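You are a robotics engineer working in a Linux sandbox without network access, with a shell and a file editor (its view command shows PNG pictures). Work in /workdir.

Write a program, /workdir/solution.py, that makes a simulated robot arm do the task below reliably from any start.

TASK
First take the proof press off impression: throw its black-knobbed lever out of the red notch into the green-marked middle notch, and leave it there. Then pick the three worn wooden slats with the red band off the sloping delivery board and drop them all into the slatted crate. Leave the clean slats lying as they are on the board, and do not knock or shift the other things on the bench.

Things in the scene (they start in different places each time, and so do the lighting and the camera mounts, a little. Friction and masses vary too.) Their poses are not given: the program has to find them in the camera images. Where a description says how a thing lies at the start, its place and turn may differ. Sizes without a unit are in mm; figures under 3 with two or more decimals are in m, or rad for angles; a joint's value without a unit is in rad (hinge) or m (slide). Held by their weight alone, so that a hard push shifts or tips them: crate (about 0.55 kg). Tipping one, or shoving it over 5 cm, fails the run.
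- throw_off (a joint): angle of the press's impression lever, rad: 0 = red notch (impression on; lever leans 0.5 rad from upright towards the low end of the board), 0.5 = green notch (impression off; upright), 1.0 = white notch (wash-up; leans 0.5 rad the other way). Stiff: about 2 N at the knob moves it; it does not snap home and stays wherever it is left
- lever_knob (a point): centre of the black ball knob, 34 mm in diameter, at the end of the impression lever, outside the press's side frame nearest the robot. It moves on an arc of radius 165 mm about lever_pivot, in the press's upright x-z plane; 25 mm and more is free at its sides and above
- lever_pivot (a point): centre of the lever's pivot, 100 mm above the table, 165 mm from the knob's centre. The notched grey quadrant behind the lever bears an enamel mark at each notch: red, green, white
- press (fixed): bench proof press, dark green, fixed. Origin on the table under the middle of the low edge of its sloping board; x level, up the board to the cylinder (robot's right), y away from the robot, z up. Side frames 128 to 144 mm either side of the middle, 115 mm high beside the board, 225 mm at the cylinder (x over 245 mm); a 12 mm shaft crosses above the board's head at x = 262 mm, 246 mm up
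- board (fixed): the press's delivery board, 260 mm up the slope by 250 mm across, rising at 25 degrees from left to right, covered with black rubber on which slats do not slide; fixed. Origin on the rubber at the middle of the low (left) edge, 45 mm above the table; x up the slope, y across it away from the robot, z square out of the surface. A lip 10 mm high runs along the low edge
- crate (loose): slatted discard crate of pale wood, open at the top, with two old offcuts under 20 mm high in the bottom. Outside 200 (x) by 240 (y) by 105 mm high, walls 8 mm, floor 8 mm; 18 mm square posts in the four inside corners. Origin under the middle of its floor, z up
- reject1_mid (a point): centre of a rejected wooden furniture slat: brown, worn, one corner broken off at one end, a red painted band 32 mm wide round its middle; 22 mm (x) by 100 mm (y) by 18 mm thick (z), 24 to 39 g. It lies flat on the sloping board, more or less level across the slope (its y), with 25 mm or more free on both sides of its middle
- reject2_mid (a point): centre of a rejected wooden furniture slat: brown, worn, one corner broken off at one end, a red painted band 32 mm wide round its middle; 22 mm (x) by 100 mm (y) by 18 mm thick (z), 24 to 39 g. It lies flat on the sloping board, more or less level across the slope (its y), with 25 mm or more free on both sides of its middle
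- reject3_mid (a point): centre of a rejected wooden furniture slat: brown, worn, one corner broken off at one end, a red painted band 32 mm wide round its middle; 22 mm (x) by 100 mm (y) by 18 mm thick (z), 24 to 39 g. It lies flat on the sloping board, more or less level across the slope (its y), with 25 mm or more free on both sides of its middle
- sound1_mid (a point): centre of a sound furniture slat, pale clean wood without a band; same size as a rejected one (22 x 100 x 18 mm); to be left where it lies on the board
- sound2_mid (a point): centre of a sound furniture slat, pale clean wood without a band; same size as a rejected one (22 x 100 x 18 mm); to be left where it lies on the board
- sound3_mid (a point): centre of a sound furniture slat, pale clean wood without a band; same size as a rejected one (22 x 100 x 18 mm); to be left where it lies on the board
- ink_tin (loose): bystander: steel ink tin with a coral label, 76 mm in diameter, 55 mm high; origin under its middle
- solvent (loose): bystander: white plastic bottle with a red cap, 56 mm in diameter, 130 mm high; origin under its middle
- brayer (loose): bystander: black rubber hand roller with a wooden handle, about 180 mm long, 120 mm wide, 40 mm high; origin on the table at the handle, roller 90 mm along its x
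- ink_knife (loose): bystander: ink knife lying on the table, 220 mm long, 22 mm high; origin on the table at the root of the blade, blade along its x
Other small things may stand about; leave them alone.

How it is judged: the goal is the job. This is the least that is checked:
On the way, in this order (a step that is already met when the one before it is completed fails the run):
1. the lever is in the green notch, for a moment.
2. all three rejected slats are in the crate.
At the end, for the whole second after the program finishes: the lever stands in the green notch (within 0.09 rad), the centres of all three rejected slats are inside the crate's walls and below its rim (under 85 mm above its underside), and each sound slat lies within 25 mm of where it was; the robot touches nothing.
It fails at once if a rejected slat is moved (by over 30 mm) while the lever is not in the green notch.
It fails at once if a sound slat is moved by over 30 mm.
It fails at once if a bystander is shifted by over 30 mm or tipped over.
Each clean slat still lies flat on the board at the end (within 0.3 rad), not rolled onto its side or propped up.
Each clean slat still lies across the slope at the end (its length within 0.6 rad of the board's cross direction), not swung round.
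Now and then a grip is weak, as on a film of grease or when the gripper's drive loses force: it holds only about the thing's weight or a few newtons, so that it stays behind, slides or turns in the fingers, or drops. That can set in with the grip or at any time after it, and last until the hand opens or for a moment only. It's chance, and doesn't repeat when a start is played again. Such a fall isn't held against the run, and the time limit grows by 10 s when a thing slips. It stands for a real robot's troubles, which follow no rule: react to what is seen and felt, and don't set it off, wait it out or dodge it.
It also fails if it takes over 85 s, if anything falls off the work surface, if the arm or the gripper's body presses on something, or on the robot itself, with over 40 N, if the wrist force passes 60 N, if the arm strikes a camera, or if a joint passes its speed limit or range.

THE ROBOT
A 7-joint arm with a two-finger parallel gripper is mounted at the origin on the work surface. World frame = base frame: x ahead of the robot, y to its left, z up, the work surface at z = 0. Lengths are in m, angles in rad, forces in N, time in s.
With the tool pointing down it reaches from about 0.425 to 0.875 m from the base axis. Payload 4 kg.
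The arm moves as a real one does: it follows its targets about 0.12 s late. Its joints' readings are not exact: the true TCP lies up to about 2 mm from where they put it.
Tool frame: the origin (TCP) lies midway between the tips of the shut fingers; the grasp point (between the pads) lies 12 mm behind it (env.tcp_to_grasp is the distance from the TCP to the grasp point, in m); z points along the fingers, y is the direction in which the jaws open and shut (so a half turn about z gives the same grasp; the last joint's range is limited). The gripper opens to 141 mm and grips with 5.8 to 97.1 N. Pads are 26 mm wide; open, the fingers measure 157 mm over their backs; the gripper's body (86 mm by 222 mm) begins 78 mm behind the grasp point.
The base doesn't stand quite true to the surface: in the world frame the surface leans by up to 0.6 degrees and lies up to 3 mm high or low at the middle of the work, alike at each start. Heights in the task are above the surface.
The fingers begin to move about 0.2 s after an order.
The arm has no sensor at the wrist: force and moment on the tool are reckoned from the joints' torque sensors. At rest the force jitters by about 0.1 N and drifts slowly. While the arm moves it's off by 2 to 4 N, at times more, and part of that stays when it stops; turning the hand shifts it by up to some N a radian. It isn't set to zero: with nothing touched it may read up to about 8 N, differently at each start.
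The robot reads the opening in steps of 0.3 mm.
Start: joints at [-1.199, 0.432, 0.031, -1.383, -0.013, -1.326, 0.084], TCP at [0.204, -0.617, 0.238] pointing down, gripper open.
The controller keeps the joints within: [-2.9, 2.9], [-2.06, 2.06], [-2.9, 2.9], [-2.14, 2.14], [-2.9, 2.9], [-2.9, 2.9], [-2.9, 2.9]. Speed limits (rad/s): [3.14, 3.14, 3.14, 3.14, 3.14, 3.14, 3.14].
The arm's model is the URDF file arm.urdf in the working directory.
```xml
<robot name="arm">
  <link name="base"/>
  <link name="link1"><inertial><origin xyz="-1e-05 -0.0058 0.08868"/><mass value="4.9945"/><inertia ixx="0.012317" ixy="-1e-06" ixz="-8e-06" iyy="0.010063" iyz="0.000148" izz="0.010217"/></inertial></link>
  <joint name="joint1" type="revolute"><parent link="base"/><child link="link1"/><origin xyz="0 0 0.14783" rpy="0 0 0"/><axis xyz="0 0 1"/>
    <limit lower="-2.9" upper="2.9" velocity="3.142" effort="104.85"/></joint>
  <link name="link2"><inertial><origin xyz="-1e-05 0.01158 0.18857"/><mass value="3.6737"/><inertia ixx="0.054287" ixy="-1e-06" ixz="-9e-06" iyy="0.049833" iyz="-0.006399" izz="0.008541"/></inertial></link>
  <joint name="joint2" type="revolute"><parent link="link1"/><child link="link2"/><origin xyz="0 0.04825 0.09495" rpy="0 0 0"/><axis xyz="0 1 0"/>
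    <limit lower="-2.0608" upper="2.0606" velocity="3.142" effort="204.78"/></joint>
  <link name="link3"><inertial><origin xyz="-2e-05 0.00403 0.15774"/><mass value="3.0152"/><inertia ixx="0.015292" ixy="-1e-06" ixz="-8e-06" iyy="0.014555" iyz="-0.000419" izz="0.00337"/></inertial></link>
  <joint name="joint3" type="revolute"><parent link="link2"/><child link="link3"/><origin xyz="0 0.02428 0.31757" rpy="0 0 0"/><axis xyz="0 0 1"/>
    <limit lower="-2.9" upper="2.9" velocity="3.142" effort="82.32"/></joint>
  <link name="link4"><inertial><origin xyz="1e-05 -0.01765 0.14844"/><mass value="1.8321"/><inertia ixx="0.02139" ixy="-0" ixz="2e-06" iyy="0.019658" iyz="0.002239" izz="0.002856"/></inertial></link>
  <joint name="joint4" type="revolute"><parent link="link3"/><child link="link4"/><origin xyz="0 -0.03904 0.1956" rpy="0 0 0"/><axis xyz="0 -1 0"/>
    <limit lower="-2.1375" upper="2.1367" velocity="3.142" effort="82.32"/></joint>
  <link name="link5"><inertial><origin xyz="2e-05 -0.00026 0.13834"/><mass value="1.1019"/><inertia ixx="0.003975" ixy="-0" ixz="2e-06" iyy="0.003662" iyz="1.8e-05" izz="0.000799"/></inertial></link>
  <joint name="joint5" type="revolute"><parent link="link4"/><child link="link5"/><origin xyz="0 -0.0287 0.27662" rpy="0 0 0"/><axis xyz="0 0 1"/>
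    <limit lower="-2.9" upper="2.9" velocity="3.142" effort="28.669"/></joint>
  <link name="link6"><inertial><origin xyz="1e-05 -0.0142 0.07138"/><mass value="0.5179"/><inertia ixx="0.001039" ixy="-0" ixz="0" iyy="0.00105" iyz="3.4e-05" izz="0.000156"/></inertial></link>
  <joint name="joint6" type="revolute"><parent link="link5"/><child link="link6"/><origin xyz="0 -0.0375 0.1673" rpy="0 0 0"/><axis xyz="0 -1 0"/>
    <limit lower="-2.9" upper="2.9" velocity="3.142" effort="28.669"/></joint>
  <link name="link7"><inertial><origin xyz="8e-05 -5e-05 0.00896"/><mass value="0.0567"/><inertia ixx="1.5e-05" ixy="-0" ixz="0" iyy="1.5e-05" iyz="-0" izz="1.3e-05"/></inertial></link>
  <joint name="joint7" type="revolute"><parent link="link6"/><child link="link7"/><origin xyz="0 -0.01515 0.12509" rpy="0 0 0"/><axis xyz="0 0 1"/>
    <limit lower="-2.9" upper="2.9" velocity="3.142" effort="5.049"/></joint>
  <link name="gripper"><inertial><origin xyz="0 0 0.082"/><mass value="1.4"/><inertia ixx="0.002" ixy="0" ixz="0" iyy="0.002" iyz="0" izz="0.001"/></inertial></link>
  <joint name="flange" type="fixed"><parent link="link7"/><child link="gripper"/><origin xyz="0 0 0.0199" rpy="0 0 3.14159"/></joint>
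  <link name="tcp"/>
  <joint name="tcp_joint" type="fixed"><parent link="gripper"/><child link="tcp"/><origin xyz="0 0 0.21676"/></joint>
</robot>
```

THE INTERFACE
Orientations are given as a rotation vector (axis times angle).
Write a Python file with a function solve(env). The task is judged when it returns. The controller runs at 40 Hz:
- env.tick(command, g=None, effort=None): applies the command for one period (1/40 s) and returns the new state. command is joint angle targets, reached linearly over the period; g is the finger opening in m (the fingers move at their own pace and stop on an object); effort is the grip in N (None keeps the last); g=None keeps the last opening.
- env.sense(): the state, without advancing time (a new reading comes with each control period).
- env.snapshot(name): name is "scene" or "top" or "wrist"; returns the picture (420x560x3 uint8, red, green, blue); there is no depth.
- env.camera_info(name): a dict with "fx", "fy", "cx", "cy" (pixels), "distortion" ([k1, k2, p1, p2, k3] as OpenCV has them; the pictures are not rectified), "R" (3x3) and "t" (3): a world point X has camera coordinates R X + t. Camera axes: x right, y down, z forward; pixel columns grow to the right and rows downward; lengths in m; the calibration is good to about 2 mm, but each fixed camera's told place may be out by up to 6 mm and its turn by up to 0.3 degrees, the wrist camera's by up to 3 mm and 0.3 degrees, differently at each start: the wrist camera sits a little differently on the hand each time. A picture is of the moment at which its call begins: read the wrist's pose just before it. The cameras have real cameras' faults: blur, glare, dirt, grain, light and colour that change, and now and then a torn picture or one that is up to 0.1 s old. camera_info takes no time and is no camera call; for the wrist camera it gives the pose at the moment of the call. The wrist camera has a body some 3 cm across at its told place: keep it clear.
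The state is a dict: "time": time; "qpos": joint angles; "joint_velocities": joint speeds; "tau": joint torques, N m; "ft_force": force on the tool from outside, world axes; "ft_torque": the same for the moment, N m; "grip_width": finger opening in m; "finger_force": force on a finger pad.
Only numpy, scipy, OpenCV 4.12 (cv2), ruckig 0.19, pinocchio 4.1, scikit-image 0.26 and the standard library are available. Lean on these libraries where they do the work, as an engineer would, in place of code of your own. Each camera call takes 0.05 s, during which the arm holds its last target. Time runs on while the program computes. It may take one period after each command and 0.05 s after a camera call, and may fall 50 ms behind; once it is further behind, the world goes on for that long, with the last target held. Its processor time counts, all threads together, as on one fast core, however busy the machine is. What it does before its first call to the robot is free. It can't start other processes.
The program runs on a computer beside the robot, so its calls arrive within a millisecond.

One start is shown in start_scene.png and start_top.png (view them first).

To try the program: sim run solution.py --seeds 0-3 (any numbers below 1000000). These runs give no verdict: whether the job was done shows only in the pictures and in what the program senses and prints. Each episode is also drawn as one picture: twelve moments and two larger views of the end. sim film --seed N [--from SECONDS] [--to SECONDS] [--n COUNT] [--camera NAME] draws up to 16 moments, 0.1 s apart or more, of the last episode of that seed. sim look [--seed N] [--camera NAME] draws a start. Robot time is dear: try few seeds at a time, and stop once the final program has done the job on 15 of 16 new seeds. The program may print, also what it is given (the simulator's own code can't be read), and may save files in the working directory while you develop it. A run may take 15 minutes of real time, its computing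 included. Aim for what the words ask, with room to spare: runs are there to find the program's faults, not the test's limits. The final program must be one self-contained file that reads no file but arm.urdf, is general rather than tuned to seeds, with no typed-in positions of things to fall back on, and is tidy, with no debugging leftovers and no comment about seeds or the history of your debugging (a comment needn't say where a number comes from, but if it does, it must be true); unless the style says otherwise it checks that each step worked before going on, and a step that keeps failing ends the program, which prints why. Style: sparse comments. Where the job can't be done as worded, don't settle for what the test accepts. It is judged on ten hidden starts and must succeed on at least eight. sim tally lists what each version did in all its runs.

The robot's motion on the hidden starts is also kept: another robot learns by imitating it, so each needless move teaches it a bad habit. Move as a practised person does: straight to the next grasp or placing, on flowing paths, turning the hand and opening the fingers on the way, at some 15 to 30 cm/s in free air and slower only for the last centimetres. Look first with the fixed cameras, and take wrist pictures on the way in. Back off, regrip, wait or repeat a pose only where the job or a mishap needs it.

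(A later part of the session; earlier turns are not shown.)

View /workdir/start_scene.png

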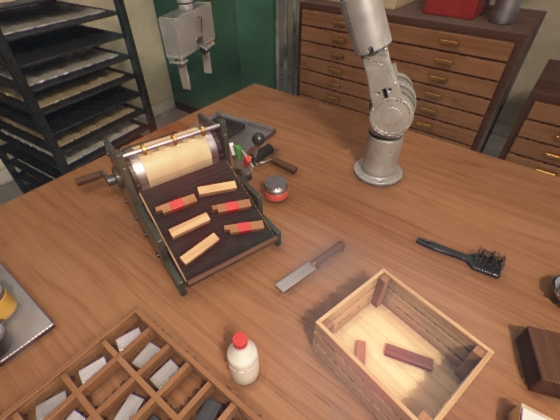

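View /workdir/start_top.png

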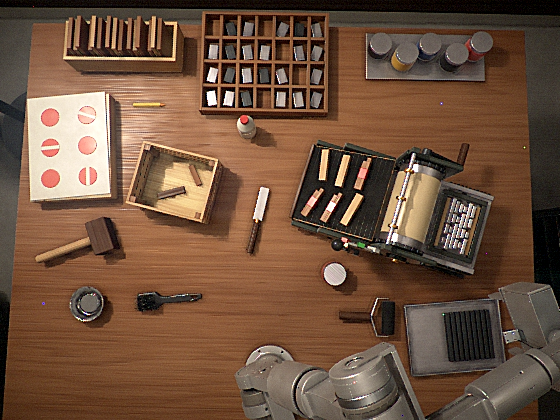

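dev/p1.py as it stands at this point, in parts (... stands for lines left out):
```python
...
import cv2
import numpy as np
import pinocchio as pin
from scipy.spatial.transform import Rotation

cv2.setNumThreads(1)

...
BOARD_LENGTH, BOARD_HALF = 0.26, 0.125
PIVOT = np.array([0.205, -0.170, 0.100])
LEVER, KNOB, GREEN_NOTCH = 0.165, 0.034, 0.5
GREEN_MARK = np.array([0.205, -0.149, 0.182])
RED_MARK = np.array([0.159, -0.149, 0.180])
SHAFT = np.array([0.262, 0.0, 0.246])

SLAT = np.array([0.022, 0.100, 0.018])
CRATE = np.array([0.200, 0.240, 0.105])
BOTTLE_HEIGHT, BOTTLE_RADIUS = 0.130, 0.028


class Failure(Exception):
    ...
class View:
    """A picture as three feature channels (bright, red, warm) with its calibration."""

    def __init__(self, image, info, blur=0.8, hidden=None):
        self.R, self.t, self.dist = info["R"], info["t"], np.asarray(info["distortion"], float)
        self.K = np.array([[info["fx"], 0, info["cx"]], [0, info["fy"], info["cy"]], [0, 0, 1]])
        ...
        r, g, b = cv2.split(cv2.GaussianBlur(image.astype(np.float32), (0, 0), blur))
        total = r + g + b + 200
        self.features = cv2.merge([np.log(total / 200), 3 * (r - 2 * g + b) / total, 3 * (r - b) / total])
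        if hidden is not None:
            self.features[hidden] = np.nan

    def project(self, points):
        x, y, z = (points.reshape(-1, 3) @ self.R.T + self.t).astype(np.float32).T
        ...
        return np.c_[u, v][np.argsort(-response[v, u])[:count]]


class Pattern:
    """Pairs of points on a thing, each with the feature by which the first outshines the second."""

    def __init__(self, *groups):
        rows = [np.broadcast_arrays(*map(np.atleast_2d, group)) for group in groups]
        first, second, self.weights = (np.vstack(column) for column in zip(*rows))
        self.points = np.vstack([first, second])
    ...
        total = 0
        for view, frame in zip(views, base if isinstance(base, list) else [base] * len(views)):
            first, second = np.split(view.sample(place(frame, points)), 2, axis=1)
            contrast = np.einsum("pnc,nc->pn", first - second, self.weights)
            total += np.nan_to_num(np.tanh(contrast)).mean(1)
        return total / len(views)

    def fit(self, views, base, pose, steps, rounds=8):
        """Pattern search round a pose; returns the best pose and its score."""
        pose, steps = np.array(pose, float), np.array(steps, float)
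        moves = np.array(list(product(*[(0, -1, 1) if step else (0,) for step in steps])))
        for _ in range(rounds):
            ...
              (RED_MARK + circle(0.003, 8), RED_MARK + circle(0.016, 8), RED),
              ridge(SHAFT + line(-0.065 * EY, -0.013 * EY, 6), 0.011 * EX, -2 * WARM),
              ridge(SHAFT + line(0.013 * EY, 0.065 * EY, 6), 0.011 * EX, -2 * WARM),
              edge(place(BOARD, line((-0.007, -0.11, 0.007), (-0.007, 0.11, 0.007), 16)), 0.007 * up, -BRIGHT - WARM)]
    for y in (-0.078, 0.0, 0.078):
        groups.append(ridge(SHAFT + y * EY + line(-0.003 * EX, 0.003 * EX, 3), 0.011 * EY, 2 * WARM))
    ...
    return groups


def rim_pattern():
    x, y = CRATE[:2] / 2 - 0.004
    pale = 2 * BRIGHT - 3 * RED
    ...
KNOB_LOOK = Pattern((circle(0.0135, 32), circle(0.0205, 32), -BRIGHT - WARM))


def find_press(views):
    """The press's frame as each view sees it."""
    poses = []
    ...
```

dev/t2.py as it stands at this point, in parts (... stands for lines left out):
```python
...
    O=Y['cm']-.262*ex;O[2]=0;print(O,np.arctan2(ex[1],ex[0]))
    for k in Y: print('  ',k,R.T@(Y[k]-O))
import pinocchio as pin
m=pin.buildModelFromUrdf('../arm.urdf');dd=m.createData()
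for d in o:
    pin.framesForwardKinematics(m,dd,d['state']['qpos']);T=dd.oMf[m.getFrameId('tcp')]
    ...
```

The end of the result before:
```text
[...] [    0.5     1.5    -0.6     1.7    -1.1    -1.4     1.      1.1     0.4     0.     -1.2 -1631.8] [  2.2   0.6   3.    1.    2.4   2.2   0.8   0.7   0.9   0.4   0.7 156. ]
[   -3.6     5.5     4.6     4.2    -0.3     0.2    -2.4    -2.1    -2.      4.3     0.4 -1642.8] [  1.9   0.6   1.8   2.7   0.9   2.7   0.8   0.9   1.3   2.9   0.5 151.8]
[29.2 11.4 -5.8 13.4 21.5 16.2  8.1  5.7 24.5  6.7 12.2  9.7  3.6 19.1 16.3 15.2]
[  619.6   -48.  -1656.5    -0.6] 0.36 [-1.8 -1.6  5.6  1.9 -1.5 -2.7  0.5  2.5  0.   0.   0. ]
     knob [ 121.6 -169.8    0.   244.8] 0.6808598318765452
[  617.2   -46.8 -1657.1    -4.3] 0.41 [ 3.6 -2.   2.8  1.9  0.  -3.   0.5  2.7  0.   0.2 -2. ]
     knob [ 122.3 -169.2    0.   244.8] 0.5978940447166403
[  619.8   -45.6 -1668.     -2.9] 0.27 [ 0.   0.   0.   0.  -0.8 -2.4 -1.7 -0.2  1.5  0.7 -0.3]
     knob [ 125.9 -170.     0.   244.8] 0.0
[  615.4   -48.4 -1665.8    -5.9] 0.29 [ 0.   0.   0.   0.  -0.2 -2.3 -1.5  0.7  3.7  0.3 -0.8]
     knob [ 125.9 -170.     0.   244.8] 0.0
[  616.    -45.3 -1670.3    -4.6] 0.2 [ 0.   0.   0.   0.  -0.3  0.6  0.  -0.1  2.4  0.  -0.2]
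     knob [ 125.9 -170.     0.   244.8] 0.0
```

```bash
cd /workdir; python3 - <<'E'
s=open('dev/p1.py').read()
s=s[:s.index('def find_press')]
s=s.replace("from scipy.spatial.transform import Rotation\n","")
s=s.replace("[0.205, -0.149, 0.182]","[0.205, -0.148, 0.178]").replace("[0.159, -0.149, 0.180]","[0.160, -0.148, 0.176]")
s=s.replace("line((-0.007, -0.11, 0.007), (-0.007, 0.11, 0.007), 16)), 0.007 * up","line((-0.002, -0.11, 0.01), (-0.002, 0.11, 0.01), 16)), 0.005 * up")
s=s.replace('''BOTTLE_HEIGHT, BOTTLE_RADIUS = 0.130, 0.028
''','''CAP_HEIGHT, BOTTLE_RADIUS = 0.122, 0.028

PAD_HALF, FINGER = 0.013, 0.008
TIP_HEIGHT = 0.006      # fingertips above the surface a slat lies on
APPROACH = 0.095        # straight run-in to a slat
DROP_HEIGHT = 0.075
LOOK_HEIGHT = 0.21
FREE_SPEED = 0.30
BUMP_FORCE = 12.0
TRIES = 5
''')
s=s.replace('''    def __init__(self, *groups):
''','''    def __init__(self, *groups, signed=True):
        self.signed = signed
''')
s=s.replace('''            contrast = np.einsum("pnc,nc->pn", first - second, self.weights)
            total += np.nan_to_num(np.tanh(contrast)).mean(1)
''','''            contrast = np.nan_to_num(np.tanh(np.einsum("pnc,nc->pn", first - second, self.weights)))
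            total += (contrast if self.signed else abs(contrast)).mean(1)
''')
a=s.index('def rim_pattern'); 
s=s[:a]+'''def rim_sides():
    x, y = CRATE[:2] / 2 - 0.004
    pale = 2 * BRIGHT - 3 * RED
    return ([ridge(line((s * x, -y, 0), (s * x, y, 0), 30), 0.010 * EX, pale) for s in (-1, 1)]
            + [ridge(line((-x, s * y, 0), (x, s * y, 0), 25), 0.010 * EY, pale) for s in (-1, 1)])


WORLD = pin.SE3.Identity()
ORIGIN = (0, 0, 0, 0)
PRESS_LOOK = press_pattern()
KNOB_LOOK = Pattern((circle(0.0135, 32), circle(0.0205, 32), -BRIGHT - WARM))
SLAT_LOOK = Pattern(*slat_edges(BRIGHT))
OUTLINE_LOOK = Pattern(*slat_edges(2 * BRIGHT), signed=False)
BAND_LOOK = Pattern(*band_edges())
BAND_SIDES = [Pattern(side) for side in band_edges()]
RIM_LOOK = Pattern(*rim_sides())
RIM_SIDES = [Pattern(side) for side in rim_sides()]


@dataclass(eq=False)
class Slat:
    frame: pin.SE3
    redness: float
    on_board: bool = True

    def refit(self, view, any_turn=False):
        """The slat's offset (x, y, yaw, 0) from its believed frame, and how well it shows there."""
        outline = SLAT_LOOK if self.on_board else OUTLINE_LOOK

        def score(poses):
            return outline.score([view], self.frame, poses) + BAND_LOOK.score([view], self.frame, poses)

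        shifts = np.arange(-2, 3) * 0.005
        turns = np.arange(-8, 8) * np.pi / 16 if any_turn else (-0.1, 0, 0.1)
        poses = np.array(list(product(shifts, shifts, turns, [0])))
        return climb(score, poses[score(poses).argmax()], (0.002, 0.003, 0.06, 0), 6)

    def band(self, view, pose=ORIGIN):
        """Contrast of the red band, judged by its two weakest sides."""
        return np.mean(sorted(side.score([view], self.frame, [pose])[0] for side in BAND_SIDES)[:2])


def find_press(views):
    """The press's (x, y, yaw, z) and its score, as each view sees it."""
    poses = []
    for view in views:
        for pixel in view.spots(-1, 1.5, 0.05, 4):
            mark = view.hit(pixel, WORLD, GREEN_MARK[2])
            for yaw in np.arange(-0.9, 0.9, 0.025) - np.pi / 2:
                poses.append([*(mark - place(planar(0, 0, yaw), GREEN_MARK))[:2], yaw, 0])
    if not poses:
        raise Failure("the press's green mark is not in view")
    starts = np.array(poses)[np.argsort(-PRESS_LOOK.score(views, WORLD, poses))[:3]]
    fits = [max((PRESS_LOOK.fit([view], WORLD, start, (0.005, 0.005, 0.02, 0)) for start in starts),
                key=lambda fit: fit[1]) for view in views]
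    if max(score for _, score in fits) < 0.2:
        raise Failure("the press was not found")
    return fits


def find_slats(views, presses, press):
    boards = [frame * BOARD for frame in presses]
    xs, ys = np.arange(-0.03, 0.28, 0.002), np.arange(-0.14, 0.14, 0.002)
    response, yaws = SLAT_LOOK.scan(views, boards, xs, ys, np.arange(-0.6, 0.61, 0.1), SLAT[2] / 2)
    x, y = np.meshgrid(xs, ys)
    response[(x < 0.012) | (x > BOARD_LENGTH - 0.03) | (abs(y) > BOARD_HALF - 0.04)] = -np.inf
    slats = []
    for _ in range(6):
        peak = np.unravel_index(response.argmax(), response.shape)
        start = x[peak], y[peak], yaws[peak], SLAT[2] / 2
        pose, score = SLAT_LOOK.fit(views, boards, start, (0.002, 0.004, 0.05, 0), 6)
        if score < 0.12:
            raise Failure(f"only {len(slats)} of the six slats were found")
        response[(abs(x - pose[0]) < 0.035) & (abs(y - pose[1]) < 0.085)] = -np.inf
        slats.append(Slat(press * BOARD * planar(*pose), BAND_LOOK.score(views, boards, [pose])[0]))
    return slats


def find_crate(views):
    xs, ys = np.arange(0.3, 0.95, 0.006), np.arange(-0.2, 0.7, 0.006)
    turns = np.arange(-np.pi / 2, np.pi / 2, 0.07)
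    response, yaws = RIM_LOOK.scan(views, [WORLD] * len(views), xs, ys, turns, CRATE[2])
    found = []
    for _ in range(6):
        row, column = np.unravel_index(response.argmax(), response.shape)
        response[max(row - 5, 0):row + 6, max(column - 5, 0):column + 6] = -np.inf
        start = xs[column], ys[row], yaws[row, column], CRATE[2]
        poses = [RIM_LOOK.fit([view], WORLD, start, (0.006, 0.006, 0.025, 0), 5)[0] for view in views]
        sides = np.array([[side.score([view], WORLD, [pose])[0] for side in RIM_SIDES]
                          for view, pose in zip(views, poses)])
        score = np.sqrt(np.maximum(sides, 0)).mean(1).prod()
        found.append((score, np.average(poses, 0, np.maximum(sides.mean(1), 0.01))))
    score, pose = max(found, key=lambda fit: fit[0])
    if score < 0.12:
        raise Failure("the crate was not found")
    return planar(*pose[:3])


def find_bottle(views, press):
    """The red cap: a spot off the press that both views put at the cap's height."""
    caps = [np.array([view.hit(pixel, WORLD, CAP_HEIGHT) for pixel in view.spots(1, 2.0, 0.12, 16)]) for view in views]
    pairs = [(np.linalg.norm(a - b), (a + b) / 2) for a, b in product(*caps)]
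    pairs = [(gap, cap) for gap, cap in pairs if gap < 0.03 and not over_press(local(press, cap))]
    return min(pairs, key=lambda pair: pair[0])[1] if pairs else None


def over_press(point):
    return -0.01 < point[0] < 0.55 and abs(point[1]) < 0.16


# ---------------------------------------------------------------- clearances

def balls(points, radius):
    points = np.reshape(points, (-1, 3))
    return np.c_[points, np.full(len(points), radius)]


def moved(frame, obstacles):
    return np.c_[place(frame, obstacles[:, :3]), obstacles[:, 3]]


def outline(x, y, z, spacing):
    corners = np.array([(-x, -y, z), (x, -y, z), (x, y, z), (-x, y, z), (-x, -y, z)])
    return np.vstack([line(a, b, int(np.linalg.norm(b - a) / spacing) + 2)[1:] for a, b in zip(corners, corners[1:])])


def press_obstacles():
    parts = [balls(SHAFT + line(-0.13 * EY, 0.13 * EY, 14), 0.014),
             balls(line((0.31, -0.11, 0.162), (0.31, 0.11, 0.162), 8), 0.072),
             balls(line((0.15, -0.15, 0.175), (0.26, -0.15, 0.175), 8), 0.015),
             balls(place(BOARD, line((-0.004, -0.125, 0.006), (-0.004, 0.125, 0.006), 20)), 0.004),
             balls(place(BOARD, [(x, y, 0) for x in np.linspace(0.02, 0.26, 7) for y in np.linspace(-0.1, 0.1, 5)]), 0)]
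    profile = [(0, 0.06), (0.07, 0.065), (0.08, 0.107), (0.24, 0.107), (0.253, 0.255), (0.28, 0.255), (0.39, 0.217)]
    for y, (a, b) in product((-0.136, 0.136), zip(profile, profile[1:])):
        count = int(np.hypot(a[0] - b[0], a[1] - b[1]) / 0.02) + 2
        parts.append(balls(line((a[0], y, a[1]), (b[0], y, b[1]), count), 0.008))
    return np.vstack(parts)


PRESS_SOLID = press_obstacles()
CRATE_SOLID = np.vstack([balls(outline(*CRATE[:2] / 2 - 0.004, z, 0.02), 0.010) for z in (0.05, CRATE[2] - 0.004)])
SLAT_SOLID = balls(outline(*SLAT / 2, 0.012), 0)


def hand_boxes(opening=None, loaded=False):
    """Centres and half sizes in the tool frame: body and camera, then fingers and load if asked for."""
    boxes = [(0, 0, -0.150, 0.043, 0.111, 0.061), (0.072, 0, -0.197, 0.02, 0.02, 0.02)]
    if opening is not None:
        boxes += [(0, side * (opening / 2 + 0.006), -0.045, PAD_HALF, 0.006, 0.045) for side in (-1, 1)]
        boxes.append((0, 0, -0.080, 0.02, opening / 2 + 0.05, 0.010))
    if loaded:
        boxes.append((0, 0, 0, 0.06, opening / 2, 0.012))
    return np.array(boxes)


def clearance(hands, boxes, obstacles):
    points = np.concatenate([local(hand, obstacles[:, :3]) for hand in hands]).astype(np.float32)
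    radii = np.tile(obstacles[:, 3], len(hands))
    near = (abs(points[:, 0]) < 0.2) & (abs(points[:, 1]) < 0.22) & (points[:, 2] < 0.11)
    outside = np.maximum(abs(points[near, None] - boxes[:, :3]) - boxes[:, 3:], 0)
    return (np.sqrt((outside ** 2).sum(2).min(1)) - radii[near]).min(initial=1.0)


@dataclass
class Grasp:
    hand: pin.SE3
    opening: float
    width: float


def plan_grasp(slat, obstacles, blocked):
    """Put the fingers where they have room, then tilt the hand as little as its body needs."""
    frame = slat.frame
    if frame.rotation[:, 1] @ frame.translation < 0:
        frame = frame * planar(0, 0, np.pi)
    options = [(0, along, SLAT[0], 0.12 * abs(along)) for along in (0, -0.012, 0.012, -0.024, 0.024, -0.036, 0.036)]
    options.append((np.copysign(np.pi / 2, -frame.rotation[:, 0] @ frame.translation), 0, SLAT[1], 0.006))
    ranked = []
    for turn, along, width, cost in options:
        spot = frame * planar(0, along, turn, -SLAT[2] / 2)
        x, y, z = local(spot, obstacles[:, :3]).T
        radius = obstacles[:, 3]
        near = (abs(y) < PAD_HALF + 0.004 + radius) & (z + radius > 0.005) & (z - radius < 0.07)
        gaps = np.array([(side * x - radius)[near & (side * x > 0)].min(initial=1.0) - width / 2 for side in (-1, 1)])
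        cost += 0.02 * sum(np.linalg.norm(spot.translation - point) < 0.016 and w == width for point, w in blocked)
        ranked.append((cost - min(gaps.min(), 0.021), spot, width, gaps))

    best = None
    for rank, spot, width, gaps in sorted(ranked, key=lambda option: option[0]):
        play = np.clip((gaps - FINGER) / 2, 0.002, 0.011)
        play = np.minimum(play, play.min() if play.min() > 0.006 else 0.007)
        opening = width + play.sum()
        for tilt, lean in ATTITUDES:
            rise = max(TIP_HEIGHT, 0.004 + (opening / 2 + FINGER) * abs(np.sin(tilt)) + PAD_HALF * abs(np.sin(lean)) / 2)
            if rise > 0.013:
                continue
            turn = pin.exp3(tilt * EY) @ pin.exp3(lean * EX) @ pin.exp3(np.pi / 2 * EZ) @ DOWN
            offset = (play[1] - play[0]) / 2 + (SLAT[2] * 0.7 - rise) * -np.tan(tilt)
            hand = spot * pin.SE3(turn, np.array([offset, 0, rise]))
            room = clearance([backed(hand, d) for d in (0, 0.025, 0.05)], hand_boxes(), obstacles)
            merit = min(room, 0.010) - rank / 2
            if best is None or merit > best[0]:
                best = merit, Grasp(hand, opening, width)
            if room >= 0.010:
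                return best[1]
    return best[1]


ATTITUDES = sorted(product(np.radians([0, 5, -5, 10, -10, 15, -15]), np.radians([0, 10, -10, 20, -20, 30, -30])),
                   key=lambda angles: angles[0] ** 2 + (0.5 * angles[1]) ** 2)


# ---------------------------------------------------------------- motion

def backed(hand, distance):
    return hand * planar(0, 0, 0, -distance)


def to_vector(hand):
    return np.r_[hand.translation, pin.log3(hand.rotation @ DOWN)]


def to_hand(vector):
    return pin.SE3(pin.exp3(vector[3:]) @ DOWN, vector[:3].copy())


def ease(u):
    u = np.clip(u, 0, 1)
    return u * u * (3 - 2 * u)


def arch(start, goal, run_out, run_in, boxes, obstacles):
    """Straight out along the fingers, over in one curve that clears the obstacles, and straight in."""
    a, b = to_vector(backed(start, run_out)), to_vector(backed(goal, run_in))
    reach = min(0.3 * np.linalg.norm(b[:3] - a[:3]), 0.07)
    fall = np.clip((a[2] - b[2]) / 0.15, -0.5, 0.5)
    u = np.linspace(0, 1, 61)[:, None]
    best = None
    for extra in (0, 0.03, 0.06, 0.10, 0.15):
        c = b[:3] - reach * (1 + fall) * goal.rotation[:, 2] + extra * EZ
        d = a[:3] - reach * (1 - fall) * start.rotation[:, 2] if run_out else (a[:3] + c) / 2
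        points = (1 - u) ** 3 * a[:3] + 3 * u * (1 - u) ** 2 * (d + extra * EZ) + 3 * u * u * (1 - u) * c + u ** 3 * b[:3]
        curve = np.c_[points, a[3:] + ease(u) * (b[3:] - a[3:])]
        room = clearance([to_hand(vector) for vector in curve[5:-4:3]], boxes, obstacles)
        if best is None or room > best[0] + 0.003:
            best = room, curve
        if room > 0.012:
            break
    lead = [line(to_vector(start), a, 12)[:-1]] if run_out else []
    return np.vstack([*lead, best[1], line(b, to_vector(goal), 25)[1:]])


def timed(path, speed=FREE_SPEED, braking=0.6):
    """One pose per control period, within limits on speed, turning and acceleration."""
    moves = np.diff(path, axis=0) * np.repeat([1, 0.22], 3)
    lengths = np.linalg.norm(moves, axis=1) + 1e-9
    bend = np.linalg.norm(np.diff(moves / lengths[:, None], axis=0), axis=1) / (lengths[1:] + lengths[:-1]) * 2
    distance = np.r_[0, np.cumsum(lengths)]
    v = np.r_[0, np.clip(np.sqrt(1.0 / (bend + 1e-6)), 0.06, speed), 0]
    v = np.minimum(v, np.sqrt(2 * braking * (distance[-1] - distance)))
    for i in range(1, len(v)):
        v[i] = min(v[i], np.sqrt(v[i - 1] ** 2 + 2 * 0.8 * lengths[i - 1]))
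    for i in reversed(range(len(v) - 1)):
        v[i] = min(v[i], np.sqrt(v[i + 1] ** 2 + 2 * 0.8 * lengths[i]))
    times = np.r_[0, np.cumsum(2 * lengths / (v[1:] + v[:-1]))]
    ticks = np.arange(0, times[-1] + DT, DT)
    along = np.r_[0, np.cumsum(np.interp(ticks[1:] - DT / 2, times, v))]
    along = np.convolve(np.pad(along, 3, "edge"), [0.15, 0.35, 0.35, 0.15], "valid") * distance[-1] / along[-1]
    return np.column_stack([np.interp(along, distance, column) for column in path.T])


class Arm:
    def __init__(self, env, model):
        self.env, self.model, self.data = env, model, model.createData()
        self.tcp = model.getFrameId("tcp")
        self.state = env.sense()
        self.q = np.array(self.state["qpos"])
        self.target = self.forward(self.q)
        self.opening, self.effort = self.width, 15.0
        self.correction, self.braking = np.zeros(6), False

    @property
    def width(self):
        return self.state["grip_width"]

    @property
    def hand(self):
        return self.forward(np.array(self.state["qpos"]))

    def forward(self, q):
        pin.framesForwardKinematics(self.model, self.data, q)
        return self.data.oMf[self.tcp].copy()

    def step(self, target=None):
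        if target is not None:
            self.target, q = target, self.q.copy()
            for _ in range(3):
                hand = self.forward(q)
                error = np.r_[target.translation - hand.translation, pin.log3(target.rotation @ hand.rotation.T)]
                jacobian = pin.computeFrameJacobian(self.model, self.data, q, self.tcp, pin.LOCAL_WORLD_ALIGNED)
                posture = -0.01 * q[2] * np.eye(7)[2]
                q += posture + jacobian.T @ np.linalg.solve(jacobian @ jacobian.T + 1e-4 * np.eye(6), error - jacobian @ posture)
                q = np.clip(q, self.model.lowerPositionLimit + 0.03, self.model.upperPositionLimit - 0.03)
            self.q += (q - self.q) / max(1, abs(q - self.q).max() / (2.0 * DT))
        self.state = self.env.tick(self.q, self.opening, self.effort)

    def follow(self, poses):
        """Yields the time left after each period. Meanwhile a caller may set correction or braking."""
        self.correction, self.braking = np.zeros(6), False
        clock, rate, blend, end = 0.0, 1.0, 0.0, len(poses) - 1
        while clock < end and rate > 0:
            rate -= 0.125 * self.braking
            clock = min(clock + rate, end)
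            blend += 0.1 * self.correction.any()
            i = min(int(clock), end - 1)
            self.step(to_hand(poses[i] + (clock - i) * (poses[i + 1] - poses[i]) + ease(blend) * self.correction))
            yield (end - clock) * DT

    def move(self, path):
        for _ in self.follow(timed(path)):
            pass

    def go(self, goal):
        if np.linalg.norm(to_vector(goal) - to_vector(self.target)) > 0.005:
            self.move(line(to_vector(self.target), to_vector(goal), 30))

    def wait(self, done, limit):
        deadline = self.state["time"] + limit
        while not done() and self.state["time"] < deadline:
            self.step()

    def rest(self):
        self.wait(lambda: abs(self.state["joint_velocities"]).max() < 0.01, 0.4)

    def close(self, effort):
        self.opening, self.effort = 0.0, effort

    def wait_closed(self, width):
        """Whether the fingers came to rest on something of about this width."""
        before, widths = self.width, []

        def stopped():
            widths.append(self.width)
            moved_in = self.width < before - 0.002 or self.state["finger_force"] > 3
            return moved_in and len(widths) > 2 and widths[-3] - self.width < 0.0007

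        self.wait(stopped, 1.2)
        return width - 0.007 < self.width < width + 0.007

    def release(self, opening):
        self.opening = opening
        self.wait(lambda: self.width > opening - 0.008, 1.0)

    def pushed_back(self, rest_force):
        return (rest_force - self.state["ft_force"]) @ self.target.rotation[:, 2] > BUMP_FORCE

    def picture(self):
        """A wrist view, with the hand's own parts blanked out."""
        hand, info, width = self.hand, self.env.camera_info("wrist"), self.width
        view = View(self.env.snapshot("wrist")[:280], info, 1.6)
        hidden = np.zeros(view.features.shape[:2], np.uint8)
        fingers = [product((-0.016, 0.016), (side * (width / 2 - 0.002), side * (width / 2 + 0.013)), (-0.09, 0.002))
                   for side in (-1, 1)]
        body = product((0.0, 0.046), (-0.12, 0.12), (-0.089, -0.075))
        for corners in (*fingers, body):
            pixels = view.project(place(hand, list(corners)))
            cv2.fillConvexPoly(hidden, cv2.convexHull(np.rint(pixels).astype(np.int32)), 1)
        view.features[hidden > 0] = np.nan
        return view


# ---------------------------------------------------------------- the job

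class Job:
    def __init__(self, env, model):
        self.env, self.arm = env, Arm(env, model)
        self.lever = 0.0
        self.run_out = 0.0
        self.rejects, self.blocked = [], []
        self.released = 0
        self.shifts = {"top": np.zeros(3), "scene": np.zeros(3)}

    def fixed_views(self):
        """Top and scene views; the median of three pictures takes out grain and tears."""
        views = []
        for name, shift in self.shifts.items():
            info = dict(self.env.camera_info(name))
            info["t"] = info["t"] - info["R"] @ shift
            a, b, c = (self.env.snapshot(name) for _ in range(3))
            views.append(View(np.maximum(np.minimum(a, b), np.minimum(np.maximum(a, b), c)), info))
        return views

    def survey(self):
        self.first_views = views = self.fixed_views()
        poses, scores = zip(*find_press(views))
        self.presses = [planar(*pose) for pose in poses]
        self.press = planar(*np.average(poses, 0, np.maximum(scores, 0.01) ** 2))
        self.slats = find_slats(views, self.presses, self.press)
        self.crate = find_crate(views)
        self.cap = find_bottle(views, self.press)
        self.first_slats = [slat.frame.translation.copy() for slat in self.slats]

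    def obstacles(self, without=None, knob=True):
        parts = [moved(self.press, PRESS_SOLID), moved(self.crate, CRATE_SOLID)]
        parts += [moved(slat.frame, SLAT_SOLID) for slat in self.slats if slat is not without]
        if knob:
            parts.append(balls(place(self.press, knob_at(self.lever)), KNOB / 2))
        if self.cap is not None:
            parts += [balls(self.cap - 0.005 * EZ, 0.028),
                      balls(self.cap - line(0.04 * EZ, 0.10 * EZ, 4), BOTTLE_RADIUS + 0.008)]
        return np.vstack(parts)

    def route(self, goal, run_in, opening, obstacles, loaded=False):
        path = arch(self.arm.target, goal, self.run_out, run_in, hand_boxes(opening, loaded), obstacles)
        self.run_out = 0.0
        return path

    def withdraw(self, distance):
        self.arm.go(backed(self.arm.target, distance))
        self.run_out = 0.0

    # Lever

    def throw_lever(self):
        arm = self.arm
        for _ in range(TRIES):
            if self.grip_knob() and self.swing_knob():
                arm.release(KNOB + 0.020)
                self.run_out = 0.04
                return
            print("the lever is not in the green notch yet; taking it again")
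            arm.release(KNOB + 0.036)
            self.withdraw(0.09)
            arm.rest()
            self.find_lever(arm.picture())
        raise Failure("the lever could not be thrown into the green notch")

    def find_lever(self, view):
        angles = np.linspace(-0.05, 1.05, 45)
        poses = [(x, y, 0, z) for x, y, z in map(knob_at, angles)]
        self.lever = angles[KNOB_LOOK.score([view], self.press, poses).argmax()]

    def grip_knob(self):
        arm = self.arm
        knob = self.press * pin.SE3(np.eye(3), knob_at(self.lever))
        goal = knob * pin.SE3(pin.exp3(np.pi / 2 * EZ) @ DOWN, -self.env.tcp_to_grasp * EZ)
        arm.opening = opening = KNOB + 0.034
        rest_force = None
        for left in arm.follow(timed(self.route(goal, 0.075, opening, self.obstacles(knob=False)), braking=0.2)):
            if rest_force is None and np.linalg.norm(arm.hand.translation - goal.translation) < 0.065:
                rest_force, view = arm.state["ft_force"], arm.picture()
                poses = np.array(list(product(*[np.arange(-5, 6) * 0.003] * 2, [0], [0])))
                start = poses[KNOB_LOOK.score([view], knob, poses).argmax()]
                pose, score = KNOB_LOOK.fit([view], knob, start, (0.002, 0.002, 0, 0), 3)
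                if score > 0.25:
                    arm.correction[:3] = knob.rotation @ (pose[0], pose[1], 0)
            elif rest_force is not None and arm.pushed_back(rest_force):
                arm.step(backed(arm.hand, 0.003))
                return False
            if left < 0.1:
                arm.close(15.0)
        arm.wait(lambda: arm.width < opening - 0.012, 0.6)
        self.refine_press()
        return arm.wait_closed(KNOB)

    def refine_press(self):
        """Refit the press from the resting wrist camera until two pictures agree, and carry the rest along."""
        fits = []
        for _ in range(4):
            view = self.arm.picture()
            pose, _ = PRESS_LOOK.fit([view], self.press, ORIGIN, (0.005, 0.005, 0.012, 0), 4)
            pose, score = PRESS_LOOK.fit([view], self.press, pose, (0.002, 0.002, 0.008, 0.003), 6)
            self.arm.step()
            if score < 0.15:
                continue
            twins = [other for other in fits if (abs(other - pose) < (0.004, 0.004, 0.02, 0.004)).all()]
            fits.append(pose)
            if twins:
                break
        else:
            return
        press = self.press * planar(*(pose + twins[0]) / 2)
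        change, middle = press * self.press.inverse(), BOARD.act(0.1 * EX)
        shift = press.act(middle) - self.press.act(middle)
        self.crate.translation += shift * (1, 1, 0)
        if self.cap is not None:
            self.cap += shift
        self.shifts = {name: press.act(middle) - seen.act(middle) for name, seen in zip(self.shifts, self.presses)}
        self.press = press
        for slat in self.slats:
            slat.frame = change * slat.frame
            slat.redness += BAND_LOOK.score([view], slat.frame, [slat.refit(view)[0]])[0] / 2

    def felt_lever_angle(self):
        along = local(self.press, self.arm.hand.translation)[0] - PIVOT[0]
        return GREEN_NOTCH + np.arcsin(np.clip(along / LEVER, -1, 1))

    def swing_knob(self):
        arm = self.arm
        start = self.felt_lever_angle()
        arc = np.array([knob_at(angle) - knob_at(start) for angle in np.linspace(start, GREEN_NOTCH, 30)])
        path = to_vector(arm.target) + np.c_[arc @ self.press.rotation.T, np.zeros_like(arc)]
        rest_force = arm.state["ft_force"]
        for _ in arm.follow(timed(path, 0.15, 0.4)):
            arm.braking |= np.linalg.norm(arm.state["ft_force"] - rest_force) > 25
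        arm.wait(lambda: abs(self.felt_lever_angle() - GREEN_NOTCH) < 0.01, 0.3)
        self.lever = self.felt_lever_angle()
        return abs(arm.width - KNOB) < 0.006 and abs(self.lever - GREEN_NOTCH) < 0.03

    # Slats

    def sort_slats(self):
        ranked = sorted(self.slats, key=lambda slat: -slat.redness)
        if ranked[2].redness - ranked[3].redness < 0.04:
            raise Failure("the three red-banded slats can't be told from the clean ones")
        self.rejects = ranked[:3]

    def pick(self, slat):
        """Returns "held", "missed", "moved" (seen elsewhere on the way in) or "unseen"."""
        arm = self.arm
        obstacles = self.obstacles(without=slat)
        grasp = plan_grasp(slat, obstacles, self.blocked)
        goal = grasp.hand
        height = -local(goal, arm.target.translation)[2]
        run_in = APPROACH if self.run_out else np.clip(height - 0.04, 0.06, APPROACH)
        arm.opening = grasp.opening
        rest_force = outcome = None
        for left in arm.follow(timed(self.route(goal, run_in, grasp.opening, obstacles), braking=0.18)):
            if rest_force is None and np.linalg.norm(arm.hand.translation - goal.translation) < 0.85 * run_in:
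                rest_force = arm.state["ft_force"]
                outcome = self.aim(slat, goal)
                arm.braking = outcome is not None
            elif rest_force is not None and arm.pushed_back(rest_force):
                print("the fingers met something on the way down")
                arm.step(backed(arm.hand, 0.002))
                self.blocked.append((goal.translation.copy(), grasp.width))
                break
            if left < 0.12 and outcome is None:
                arm.close(25.0)
        if outcome:
            return outcome
        arm.close(25.0)
        return "held" if arm.wait_closed(grasp.width) else "missed"

    def aim(self, slat, goal):
        """Correct the approach from a wrist picture, or say why it has to stop."""
        view = self.arm.picture()
        pose, score = slat.refit(view, any_turn=not slat.on_board)
        if score < 0.2 or BAND_LOOK.score([view], slat.frame, [pose])[0] < (-0.01 if slat.on_board else 0.05):
            return "unseen"
        frame = slat.frame * planar(*pose)
        aimed = frame * slat.frame.inverse() * goal
        slat.frame = frame
        if abs(pose[0]) > 0.008 or abs(pose[1]) > 0.013 or abs(pose[2]) > 0.2:
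            return "moved"
        self.arm.correction = to_vector(aimed) - to_vector(goal)
        return None

    def in_crate(self, point, margin=0.0):
        return (abs(local(self.crate, point)[:2]) < CRATE[:2] / 2 - margin).all()

    def carry(self, slat):
        """Take the held slat to the crate and let go; False if it was lost short of it."""
        arm, held = self.arm, self.arm.width
        toward_press = np.sign(local(self.crate, self.press.translation)[1])
        spot = self.crate * planar(0, toward_press * 0.045 * (len(self.rejects) - 2), 0, DROP_HEIGHT)
        heading = (self.crate.rotation.T @ arm.target.rotation)[:, 0]
        yaw = np.arctan2(heading[1], heading[0])
        square = np.round(yaw / np.pi) * np.pi
        if held < 0.05:
            yaw = square + np.clip(yaw - square, -0.25, 0.25)
        goal = spot * planar(0, 0, yaw) * pin.SE3(DOWN, np.zeros(3))
        self.run_out = 0.035
        let_go = False
        for left in arm.follow(timed(self.route(goal, 0.045, held, self.obstacles(without=slat), loaded=True))):
            if not let_go and arm.width < 0.012:
                arm.braking = True
            elif not let_go and not arm.braking and left < 0.15:
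                arm.opening, let_go = min(held + 0.022, 0.135), True
        if let_go:
            arm.release(arm.opening)
            self.released += 1
        self.run_out = max(0.12 - arm.target.translation[2], 0.02) if let_go else 0.0
        return let_go

    def was_red(self, view, pixel):
        """Whether the ray meets something that was already red at the start and is no slat."""
        points = np.array([view.hit(pixel, WORLD, z) for z in np.arange(0, 0.2, 0.005)])
        redness = []
        for first in self.first_views:
            red = cv2.dilate(cv2.GaussianBlur(first.features[..., 1], (0, 0), 1.2), np.ones((5, 5), np.uint8))
            seen = cv2.remap(red, first.project(points[None]), None, cv2.INTER_NEAREST, borderValue=np.inf)[0]
            redness.append(seen - np.median(red[::8, ::8]))
        clear = np.linalg.norm(points[:, None] - self.first_slats, axis=2).min(1) > 0.05
        return (np.min(redness, 0)[clear] > 0.3).any()

    def bands(self, view, size):
        """Red-banded slats in a view, each laid on the surface under it."""
        board, table = self.press * BOARD, planar(0, 0, 0, self.press.translation[2])
        found = []
        for pixel in view.spots(1, size, 0.08, 20):
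            x, y, _ = local(board, view.hit(pixel, board, SLAT[2] / 2))
            on_board = -0.005 < x < BOARD_LENGTH and abs(y) < BOARD_HALF
            surface, height = (board if on_board else table), SLAT[2] / 2
            point = view.hit(pixel, surface, height)
            if self.in_crate(point):
                height += 0.012
            elif not on_board and (over_press(local(self.press, point)) or not 0.35 < np.hypot(*point[:2]) < 0.9):
                continue
            x, y, _ = local(surface, view.hit(pixel, surface, height))
            slat = Slat(surface * planar(x, y, 0, height), 0, on_board)
            pose, _ = slat.refit(view, any_turn=True)
            slat.redness, slat.frame = slat.band(view, pose), slat.frame * planar(*pose)
            if slat.redness > 0.07 and apart(slat, found, 0.015) and not self.was_red(view, pixel):
                found.append(slat)
        return found

    def look_round(self, known):
        """The likeliest banded slat outside the crate besides the known ones, and the count inside."""
        self.arm.rest()
        wrist = self.arm.picture()
        sightings = [self.bands(wrist, 4.0), *(self.bands(view, 2.0) for view in self.fixed_views())]
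        inside = max(sum(self.in_crate(slat.frame.translation) for slat in seen) for seen in sightings)
        strays = [slat for seen in sightings for slat in seen
                  if not self.in_crate(slat.frame.translation) and apart(slat, known, 0.018)]
        for slat in self.slats:
            if slat not in self.rejects:
                pose, score = SLAT_LOOK.fit([wrist], slat.frame, ORIGIN, (0.004, 0.004, 0.06, 0))
                if score > 0.35:
                    slat.frame = slat.frame * planar(*pose)
        if not strays:
            return None, inside
        likeliest = max(strays, key=lambda slat: sum(other.redness for other in strays if not apart(slat, [other], 0.03)))
        return next(slat for slat in strays if not apart(slat, [likeliest], 0.03)), inside

    def rise_to_look(self):
        arm = self.arm
        up = -arm.target.rotation[2, 2]
        arm.opening = max(arm.opening, 0.06)
        self.withdraw(max(LOOK_HEIGHT - arm.target.translation[2], 0) / up)
        arm.release(arm.opening)

    def search(self, known, expected_inside):
        """Find a slat that is unaccounted for; None once the crate is seen to hold it."""
        self.rise_to_look()
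        between = (self.crate.translation + self.press.translation) / 2
        for point in (None, self.crate.translation, between * (0.8, 0.8, 0), self.press.act(0.1 * EX)):
            if point is not None:
                self.arm.go(pin.SE3(DOWN, np.r_[point[:2], LOOK_HEIGHT + 0.06]))
            stray, inside = self.look_round(known)
            if stray is not None or inside >= expected_inside:
                return stray
        raise Failure("a rejected slat was dropped and can't be found")

    def forget(self, slat):
        self.slats.remove(slat)
        self.rejects.remove(slat)

    def clear_board(self):
        arm = self.arm
        while self.rejects:
            slat = min(self.rejects, key=lambda s: np.linalg.norm(s.frame.translation - arm.target.translation))
            for _ in range(TRIES):
                outcome = self.pick(slat)
                if outcome == "moved":
                    continue
                if outcome == "held" and self.carry(slat):
                    break
                print("the slat was", "lost from the grip" if outcome == "held" else outcome, "; looking for it")
                if outcome == "missed":
                    arm.release(arm.width + 0.016)
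                    self.withdraw(0.05)
                stray = self.search([other for other in self.rejects if other is not slat], 4 - len(self.rejects))
                if stray is None:
                    break
                slat.frame, slat.on_board = stray.frame, stray.on_board
            else:
                raise Failure("a rejected slat could not be brought to the crate")
            self.forget(slat)

    def run(self):
        self.survey()
        self.throw_lever()
        self.sort_slats()
        for _ in range(TRIES):
            self.clear_board()
            self.rise_to_look()
            stray, inside = self.look_round([])
            if inside >= 3 or stray is None:
                print(f"done: lever at {self.lever:.2f} rad, {self.released} slats let go in the crate, {inside} seen in it")
                return
            self.slats.append(stray)
            self.rejects.append(stray)
        raise Failure("rejected slats keep turning up outside the crate")


def apart(slat, others, distance):
    return all(np.linalg.norm(slat.frame.translation - other.frame.translation) > distance for other in others)


def solve(env):
    model = pin.buildModelFromUrdf("arm.urdf")
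    try:
        Job(env, model).run()
    except Failure as failure:
        print("stopped:", failure)
'''
s=s.replace('''    def fit(self, views, base, pose, steps, rounds=8):
        """Pattern search round a pose; returns the best pose and its score."""
        pose, steps = np.array(pose, float), np.array(steps, float)
        moves = np.array(list(product(*[(0, -1, 1) if step else (0,) for step in steps])))
        for _ in range(rounds):
            scores = self.score(views, base, pose + moves * steps)
            pose += moves[scores.argmax()] * steps
            steps *= 0.65
        return pose, scores.max()
''','''    def fit(self, views, base, pose, steps, rounds=8):
        return climb(lambda poses: self.score(views, base, poses), pose, steps, rounds)
''')
s=s.replace('''class Pattern:''','''def climb(score, pose, steps, rounds):
    """Shrinking grid search round a pose; returns the best pose and its score."""
    pose, steps = np.array(pose, float), np.array(steps, float)
    moves = np.array(list(product(*[(0, -1, 1) if step else (0,) for step in steps])))
    for _ in range(rounds):
        scores = score(pose + moves * steps)
        pose += moves[scores.argmax()] * steps
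        steps *= 0.65
    return pose, scores.max()


class Pattern:''')
s=s.replace(", blur=0.8, hidden=None",", blur=0.8").replace("        if hidden is not None:\n            self.features[hidden] = np.nan\n","")
open('solution.py','w').write(s)
E
cat > dev/ts.py <<'E'
import sys;sys.path.insert(0,'..')
from solution import *
import solution as S,pickle,time,glob
np.set_printoptions(precision=3,suppress=True,linewidth=200)
class Env:
    tcp_to_grasp=.0115
    def __init__(s,d): s.d=d;s.k=0
    def sense(s): return s.d['state']
    def camera_info(s,n): return s.d[n+'_info']
    def snapshot(s,n): s.k+=1;return s.d[n][s.k%len(s.d[n])]
m=pin.buildModelFromUrdf('../arm.urdf')
for f in sorted(glob.glob('../data/cap*.pkl'),key=lambda x:int(x[11:-4])):
    j=Job(Env(pickle.load(open(f,'rb'))),m);t=time.process_time();j.survey();t=time.process_time()-t;j.sort_slats();j.lever=.5
    print(f,round(t,2),'crate',local(j.press,j.crate.translation)[:2],'cap',None if j.cap is None else local(j.press,j.cap)[:2])
    for s in j.rejects:
        o=j.obstacles(s);t=time.process_time();g=plan_grasp(s,o,[]);t=time.process_time()-t
        print('    ',local(j.press*BOARD,s.frame.translation)[:2],'tcp',local(s.frame,g.hand.translation),'z',s.frame.rotation.T@g.hand.rotation[:,2],'x',g.hand.rotation[:,0],round(g.opening,3),round(clearance([g.hand],hand_boxes(),o),3),round(t,3))
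E
cd dev; OMP_NUM_THREADS=1 python3 ts.py
```

```text
../data/cap0.pkl 0.26 crate [-0.209  0.018] cap [-0.047  0.187]
     [0.182 0.058] tcp [ 0.    -0.    -0.003] z [-0. -0. -1.] x [ 0.968  0.252 -0.017] 0.044 0.022 0.001
     [0.109 0.058] tcp [-0.     0.    -0.003] z [-0.  0. -1.] x [ 0.939  0.339 -0.06 ] 0.044 0.045 0.001
     [0.045 0.049] tcp [-0.001 -0.     0.   ] z [-0.174 -0.    -0.985] x [0.996 0.052 0.077] 0.044 0.017 0.002
../data/cap1.pkl 0.24 crate [-0.331  0.   ] cap [-0.119  0.175]
     [0.184 0.058] tcp [ 0.     0.    -0.003] z [ 0. -0. -1.] x [ 0.989  0.142 -0.035] 0.044 0.02 0.001
     [ 0.048 -0.058] tcp [ 0.     0.    -0.003] z [ 0.  0. -1.] x [0.999 0.037 0.014] 0.044 0.054 0.001
     [0.111 0.058] tcp [-0.     0.    -0.003] z [ 0.  0. -1.] x [ 0.984 -0.149  0.1  ] 0.044 0.07 0.001
../data/cap2.pkl 0.23 crate [-0.45  -0.106] cap [-0.273  0.188]
     [ 0.114 -0.061] tcp [ 0.     0.    -0.003] z [ 0.  0. -1.] x [ 0.898 -0.42   0.131] 0.044 0.029 0.001
     [0.187 0.06 ] tcp [ 0.    -0.    -0.003] z [ 0. -0. -1.] x [ 0.991  0.079 -0.105] 0.044 0.016 0.0
     [0.047 0.059] tcp [ 0.    -0.    -0.003] z [ 0. -0. -1.] x [ 0.996 -0.087 -0.029] 0.044 0.071 0.001
../data/cap3.pkl 0.24 crate [-0.397 -0.122] cap [-0.202  0.215]
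     [0.186 0.059] tcp [-0.    -0.    -0.003] z [-0.  0. -1.] x [ 0.981  0.171 -0.087] 0.044 0.017 0.001
     [0.12  0.056] tcp [-0.    -0.    -0.003] z [-0. -0. -1.] x [ 0.94  -0.312  0.138] 0.044 0.069 0.001
     [ 0.051 -0.059] tcp [-0.     0.    -0.003] z [-0.  0. -1.] x [ 0.959  0.253 -0.125] 0.044 0.075 0.0
../data/cap4.pkl 0.25 crate [-0.392 -0.118] cap [-0.106  0.127]
     [0.182 0.053] tcp [-0.    -0.    -0.003] z [ 0. -0. -1.] x [ 0.999  0.006 -0.042] 0.044 0.021 0.001
     [ 0.119 -0.059] tcp [-0.    -0.    -0.003] z [ 0.  0. -1.] x [ 0.976 -0.212  0.06 ] 0.044 0.04 0.0
     [ 0.052 -0.055] tcp [ 0.    -0.    -0.003] z [ 0. -0. -1.] x [ 0.984 -0.174  0.042] 0.044 0.052 0.0
../data/cap5.pkl 0.24 crate [-0.278 -0.068] cap [-0.035  0.201]
     [ 0.179 -0.063] tcp [-0.     0.    -0.003] z [ 0. -0. -1.] x [0.994 0.112 0.018] 0.044 0.025 0.001
     [0.039 0.059] tcp [ 0.     0.    -0.003] z [ 0.  0. -1.] x [ 0.93   0.354 -0.098] 0.041 0.035 0.0
     [0.109 0.054] tcp [ 0.     0.    -0.003] z [ 0. -0. -1.] x [ 0.927  0.362 -0.102] 0.044 0.074 0.0
../data/cap6.pkl 0.24 crate [-0.302 -0.106] cap [-0.125  0.154]
     [0.186 0.053] tcp [ 0.    -0.    -0.003] z [ 0.  0. -1.] x [ 0.966 -0.252  0.064] 0.044 0.018 0.001
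     [ 0.11  -0.059] tcp [ 0.    -0.    -0.003] z [ 0. -0. -1.] x [ 0.931 -0.349  0.111] 0.044 0.032 0.0
     [0.05  0.054] tcp [ 0.    -0.    -0.003] z [ 0. -0. -1.] x [ 0.996  0.048 -0.076] 0.044 0.047 0.0
../data/cap7.pkl 0.23 crate [-0.252 -0.135] cap [-0.203  0.071]
     [0.178 0.058] tcp [-0.     0.    -0.003] z [ 0.  0. -1.] x [ 0.903 -0.423  0.076] 0.044 0.023 0.001
     [0.111 0.057] tcp [-0.     0.    -0.003] z [ 0. -0. -1.] x [ 0.976 -0.215 -0.027] 0.044 0.073 0.0
     [ 0.052 -0.059] tcp [ 0.     0.    -0.003] z [ 0. -0. -1.] x [ 0.963 -0.269 -0.001] 0.044 0.034 0.0
../data/cap8.pkl 0.24 crate [-0.271 -0.16 ] cap [-0.126  0.147]
     [ 0.179 -0.054] tcp [-0.     0.    -0.003] z [ 0. -0. -1.] x [ 0.977  0.177 -0.117] 0.044 0.021 0.001
     [0.11  0.055] tcp [-0.     0.    -0.003] z [ 0.  0. -1.] x [ 0.999 -0.015 -0.028] 0.044 0.07 0.001
     [ 0.043 -0.062] tcp [ 0.     0.    -0.003] z [ 0. -0. -1.] x [ 0.988 -0.151  0.035] 0.044 0.037 0.001
../data/cap9.pkl 0.26 crate [-0.221 -0.016] cap [-0.045  0.216]
     [0.183 0.059] tcp [-0.     0.    -0.003] z [ 0. -0. -1.] x [0.994 0.102 0.037] 0.044 0.02 0.001
     [0.117 0.057] tcp [ 0.     0.    -0.003] z [ 0. -0. -1.] x [ 0.894  0.431 -0.123] 0.044 0.045 0.001
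     [0.041 0.059] tcp [-0.001 -0.     0.   ] z [-0.174 -0.    -0.985] x [ 0.935  0.346 -0.08 ] 0.043 0.017 0.002
../data/cap10.pkl 0.25 crate [-0.42  -0.074] cap [-0.162  0.188]
     [0.183 0.055] tcp [ 0.     0.    -0.003] z [-0.  0. -1.] x [ 0.989  0.123 -0.084] 0.044 0.018 0.001
     [0.12  0.054] tcp [-0.     0.    -0.003] z [ 0.  0. -1.] x [ 0.984 -0.17   0.053] 0.044 0.073 0.001
     [ 0.048 -0.054] tcp [ 0.     0.    -0.003] z [ 0. -0. -1.] x [ 0.975  0.188 -0.114] 0.044 0.077 0.001
../data/cap11.pkl 0.26 crate [-0.295 -0.011] cap [-0.124  0.18 ]
     [ 0.184 -0.054] tcp [ 0.    -0.    -0.003] z [ 0.  0. -1.] x [ 0.897 -0.411  0.16 ] 0.044 0.017 0.001
     [ 0.113 -0.066] tcp [ 0.     0.    -0.003] z [ 0. -0. -1.] x [ 0.978  0.176 -0.116] 0.044 0.057 0.001
     [ 0.053 -0.06 ] tcp [-0.    -0.    -0.003] z [ 0. -0. -1.] x [ 0.995  0.076 -0.07 ] 0.044 0.064 0.0
../data/cap12.pkl 0.25 crate [-0.28  -0.243] cap [-0.281  0.023]
     [0.177 0.055] tcp [-0.     0.    -0.003] z [-0. -0. -1.] x [ 0.886 -0.461  0.04 ] 0.044 0.025 0.001
     [0.12 0.06] tcp [-0.     0.    -0.003] z [-0. -0. -1.] x [ 0.887 -0.461  0.04 ] 0.044 0.071 0.001
     [0.053 0.063] tcp [ 0.     0.    -0.003] z [-0.  0. -1.] x [ 0.906 -0.422  0.02 ] 0.044 0.071 0.0
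../data/cap13.pkl 0.23 crate [-0.258 -0.06 ] cap [-0.087  0.184]
     [ 0.117 -0.063] tcp [-0.    -0.    -0.003] z [ 0. -0. -1.] x [ 0.958  0.258 -0.127] 0.044 0.059 0.001
     [0.052 0.053] tcp [ 0.    -0.    -0.003] z [ 0.  0. -1.] x [ 0.996 -0.084  0.033] 0.044 0.048 0.001
     [0.181 0.06 ] tcp [-0.    -0.    -0.003] z [ 0. -0. -1.] x [ 0.996  0.082 -0.045] 0.044 0.022 0.0
../data/cap14.pkl 0.24 crate [-0.266 -0.039] cap [-0.115  0.171]
     [ 0.184 -0.056] tcp [ 0.     0.    -0.003] z [-0. -0. -1.] x [ 0.988 -0.12   0.097] 0.044 0.019 0.001
     [ 0.047 -0.055] tcp [-0.     0.    -0.003] z [ 0.  0. -1.] x [0.997 0.079 0.004] 0.044 0.027 0.001
     [0.12  0.055] tcp [ 0.     0.    -0.003] z [-0.  0. -1.] x [ 0.986 -0.134  0.103] 0.044 0.071 0.001
../data/cap15.pkl 0.25 crate [-0.271 -0.085] cap [-0.082  0.141]
     [0.119 0.056] tcp [ 0.    -0.    -0.003] z [-0. -0. -1.] x [ 0.961 -0.264  0.081] 0.044 0.038 0.001
     [ 0.046 -0.051] tcp [-0.    -0.    -0.003] z [-0.  0. -1.] x [ 0.986  0.131 -0.103] 0.044 0.039 0.0
     [0.178 0.061] tcp [-0.    -0.    -0.003] z [-0. -0. -1.] x [ 0.992 -0.125  0.015] 0.044 0.026 0.0
```

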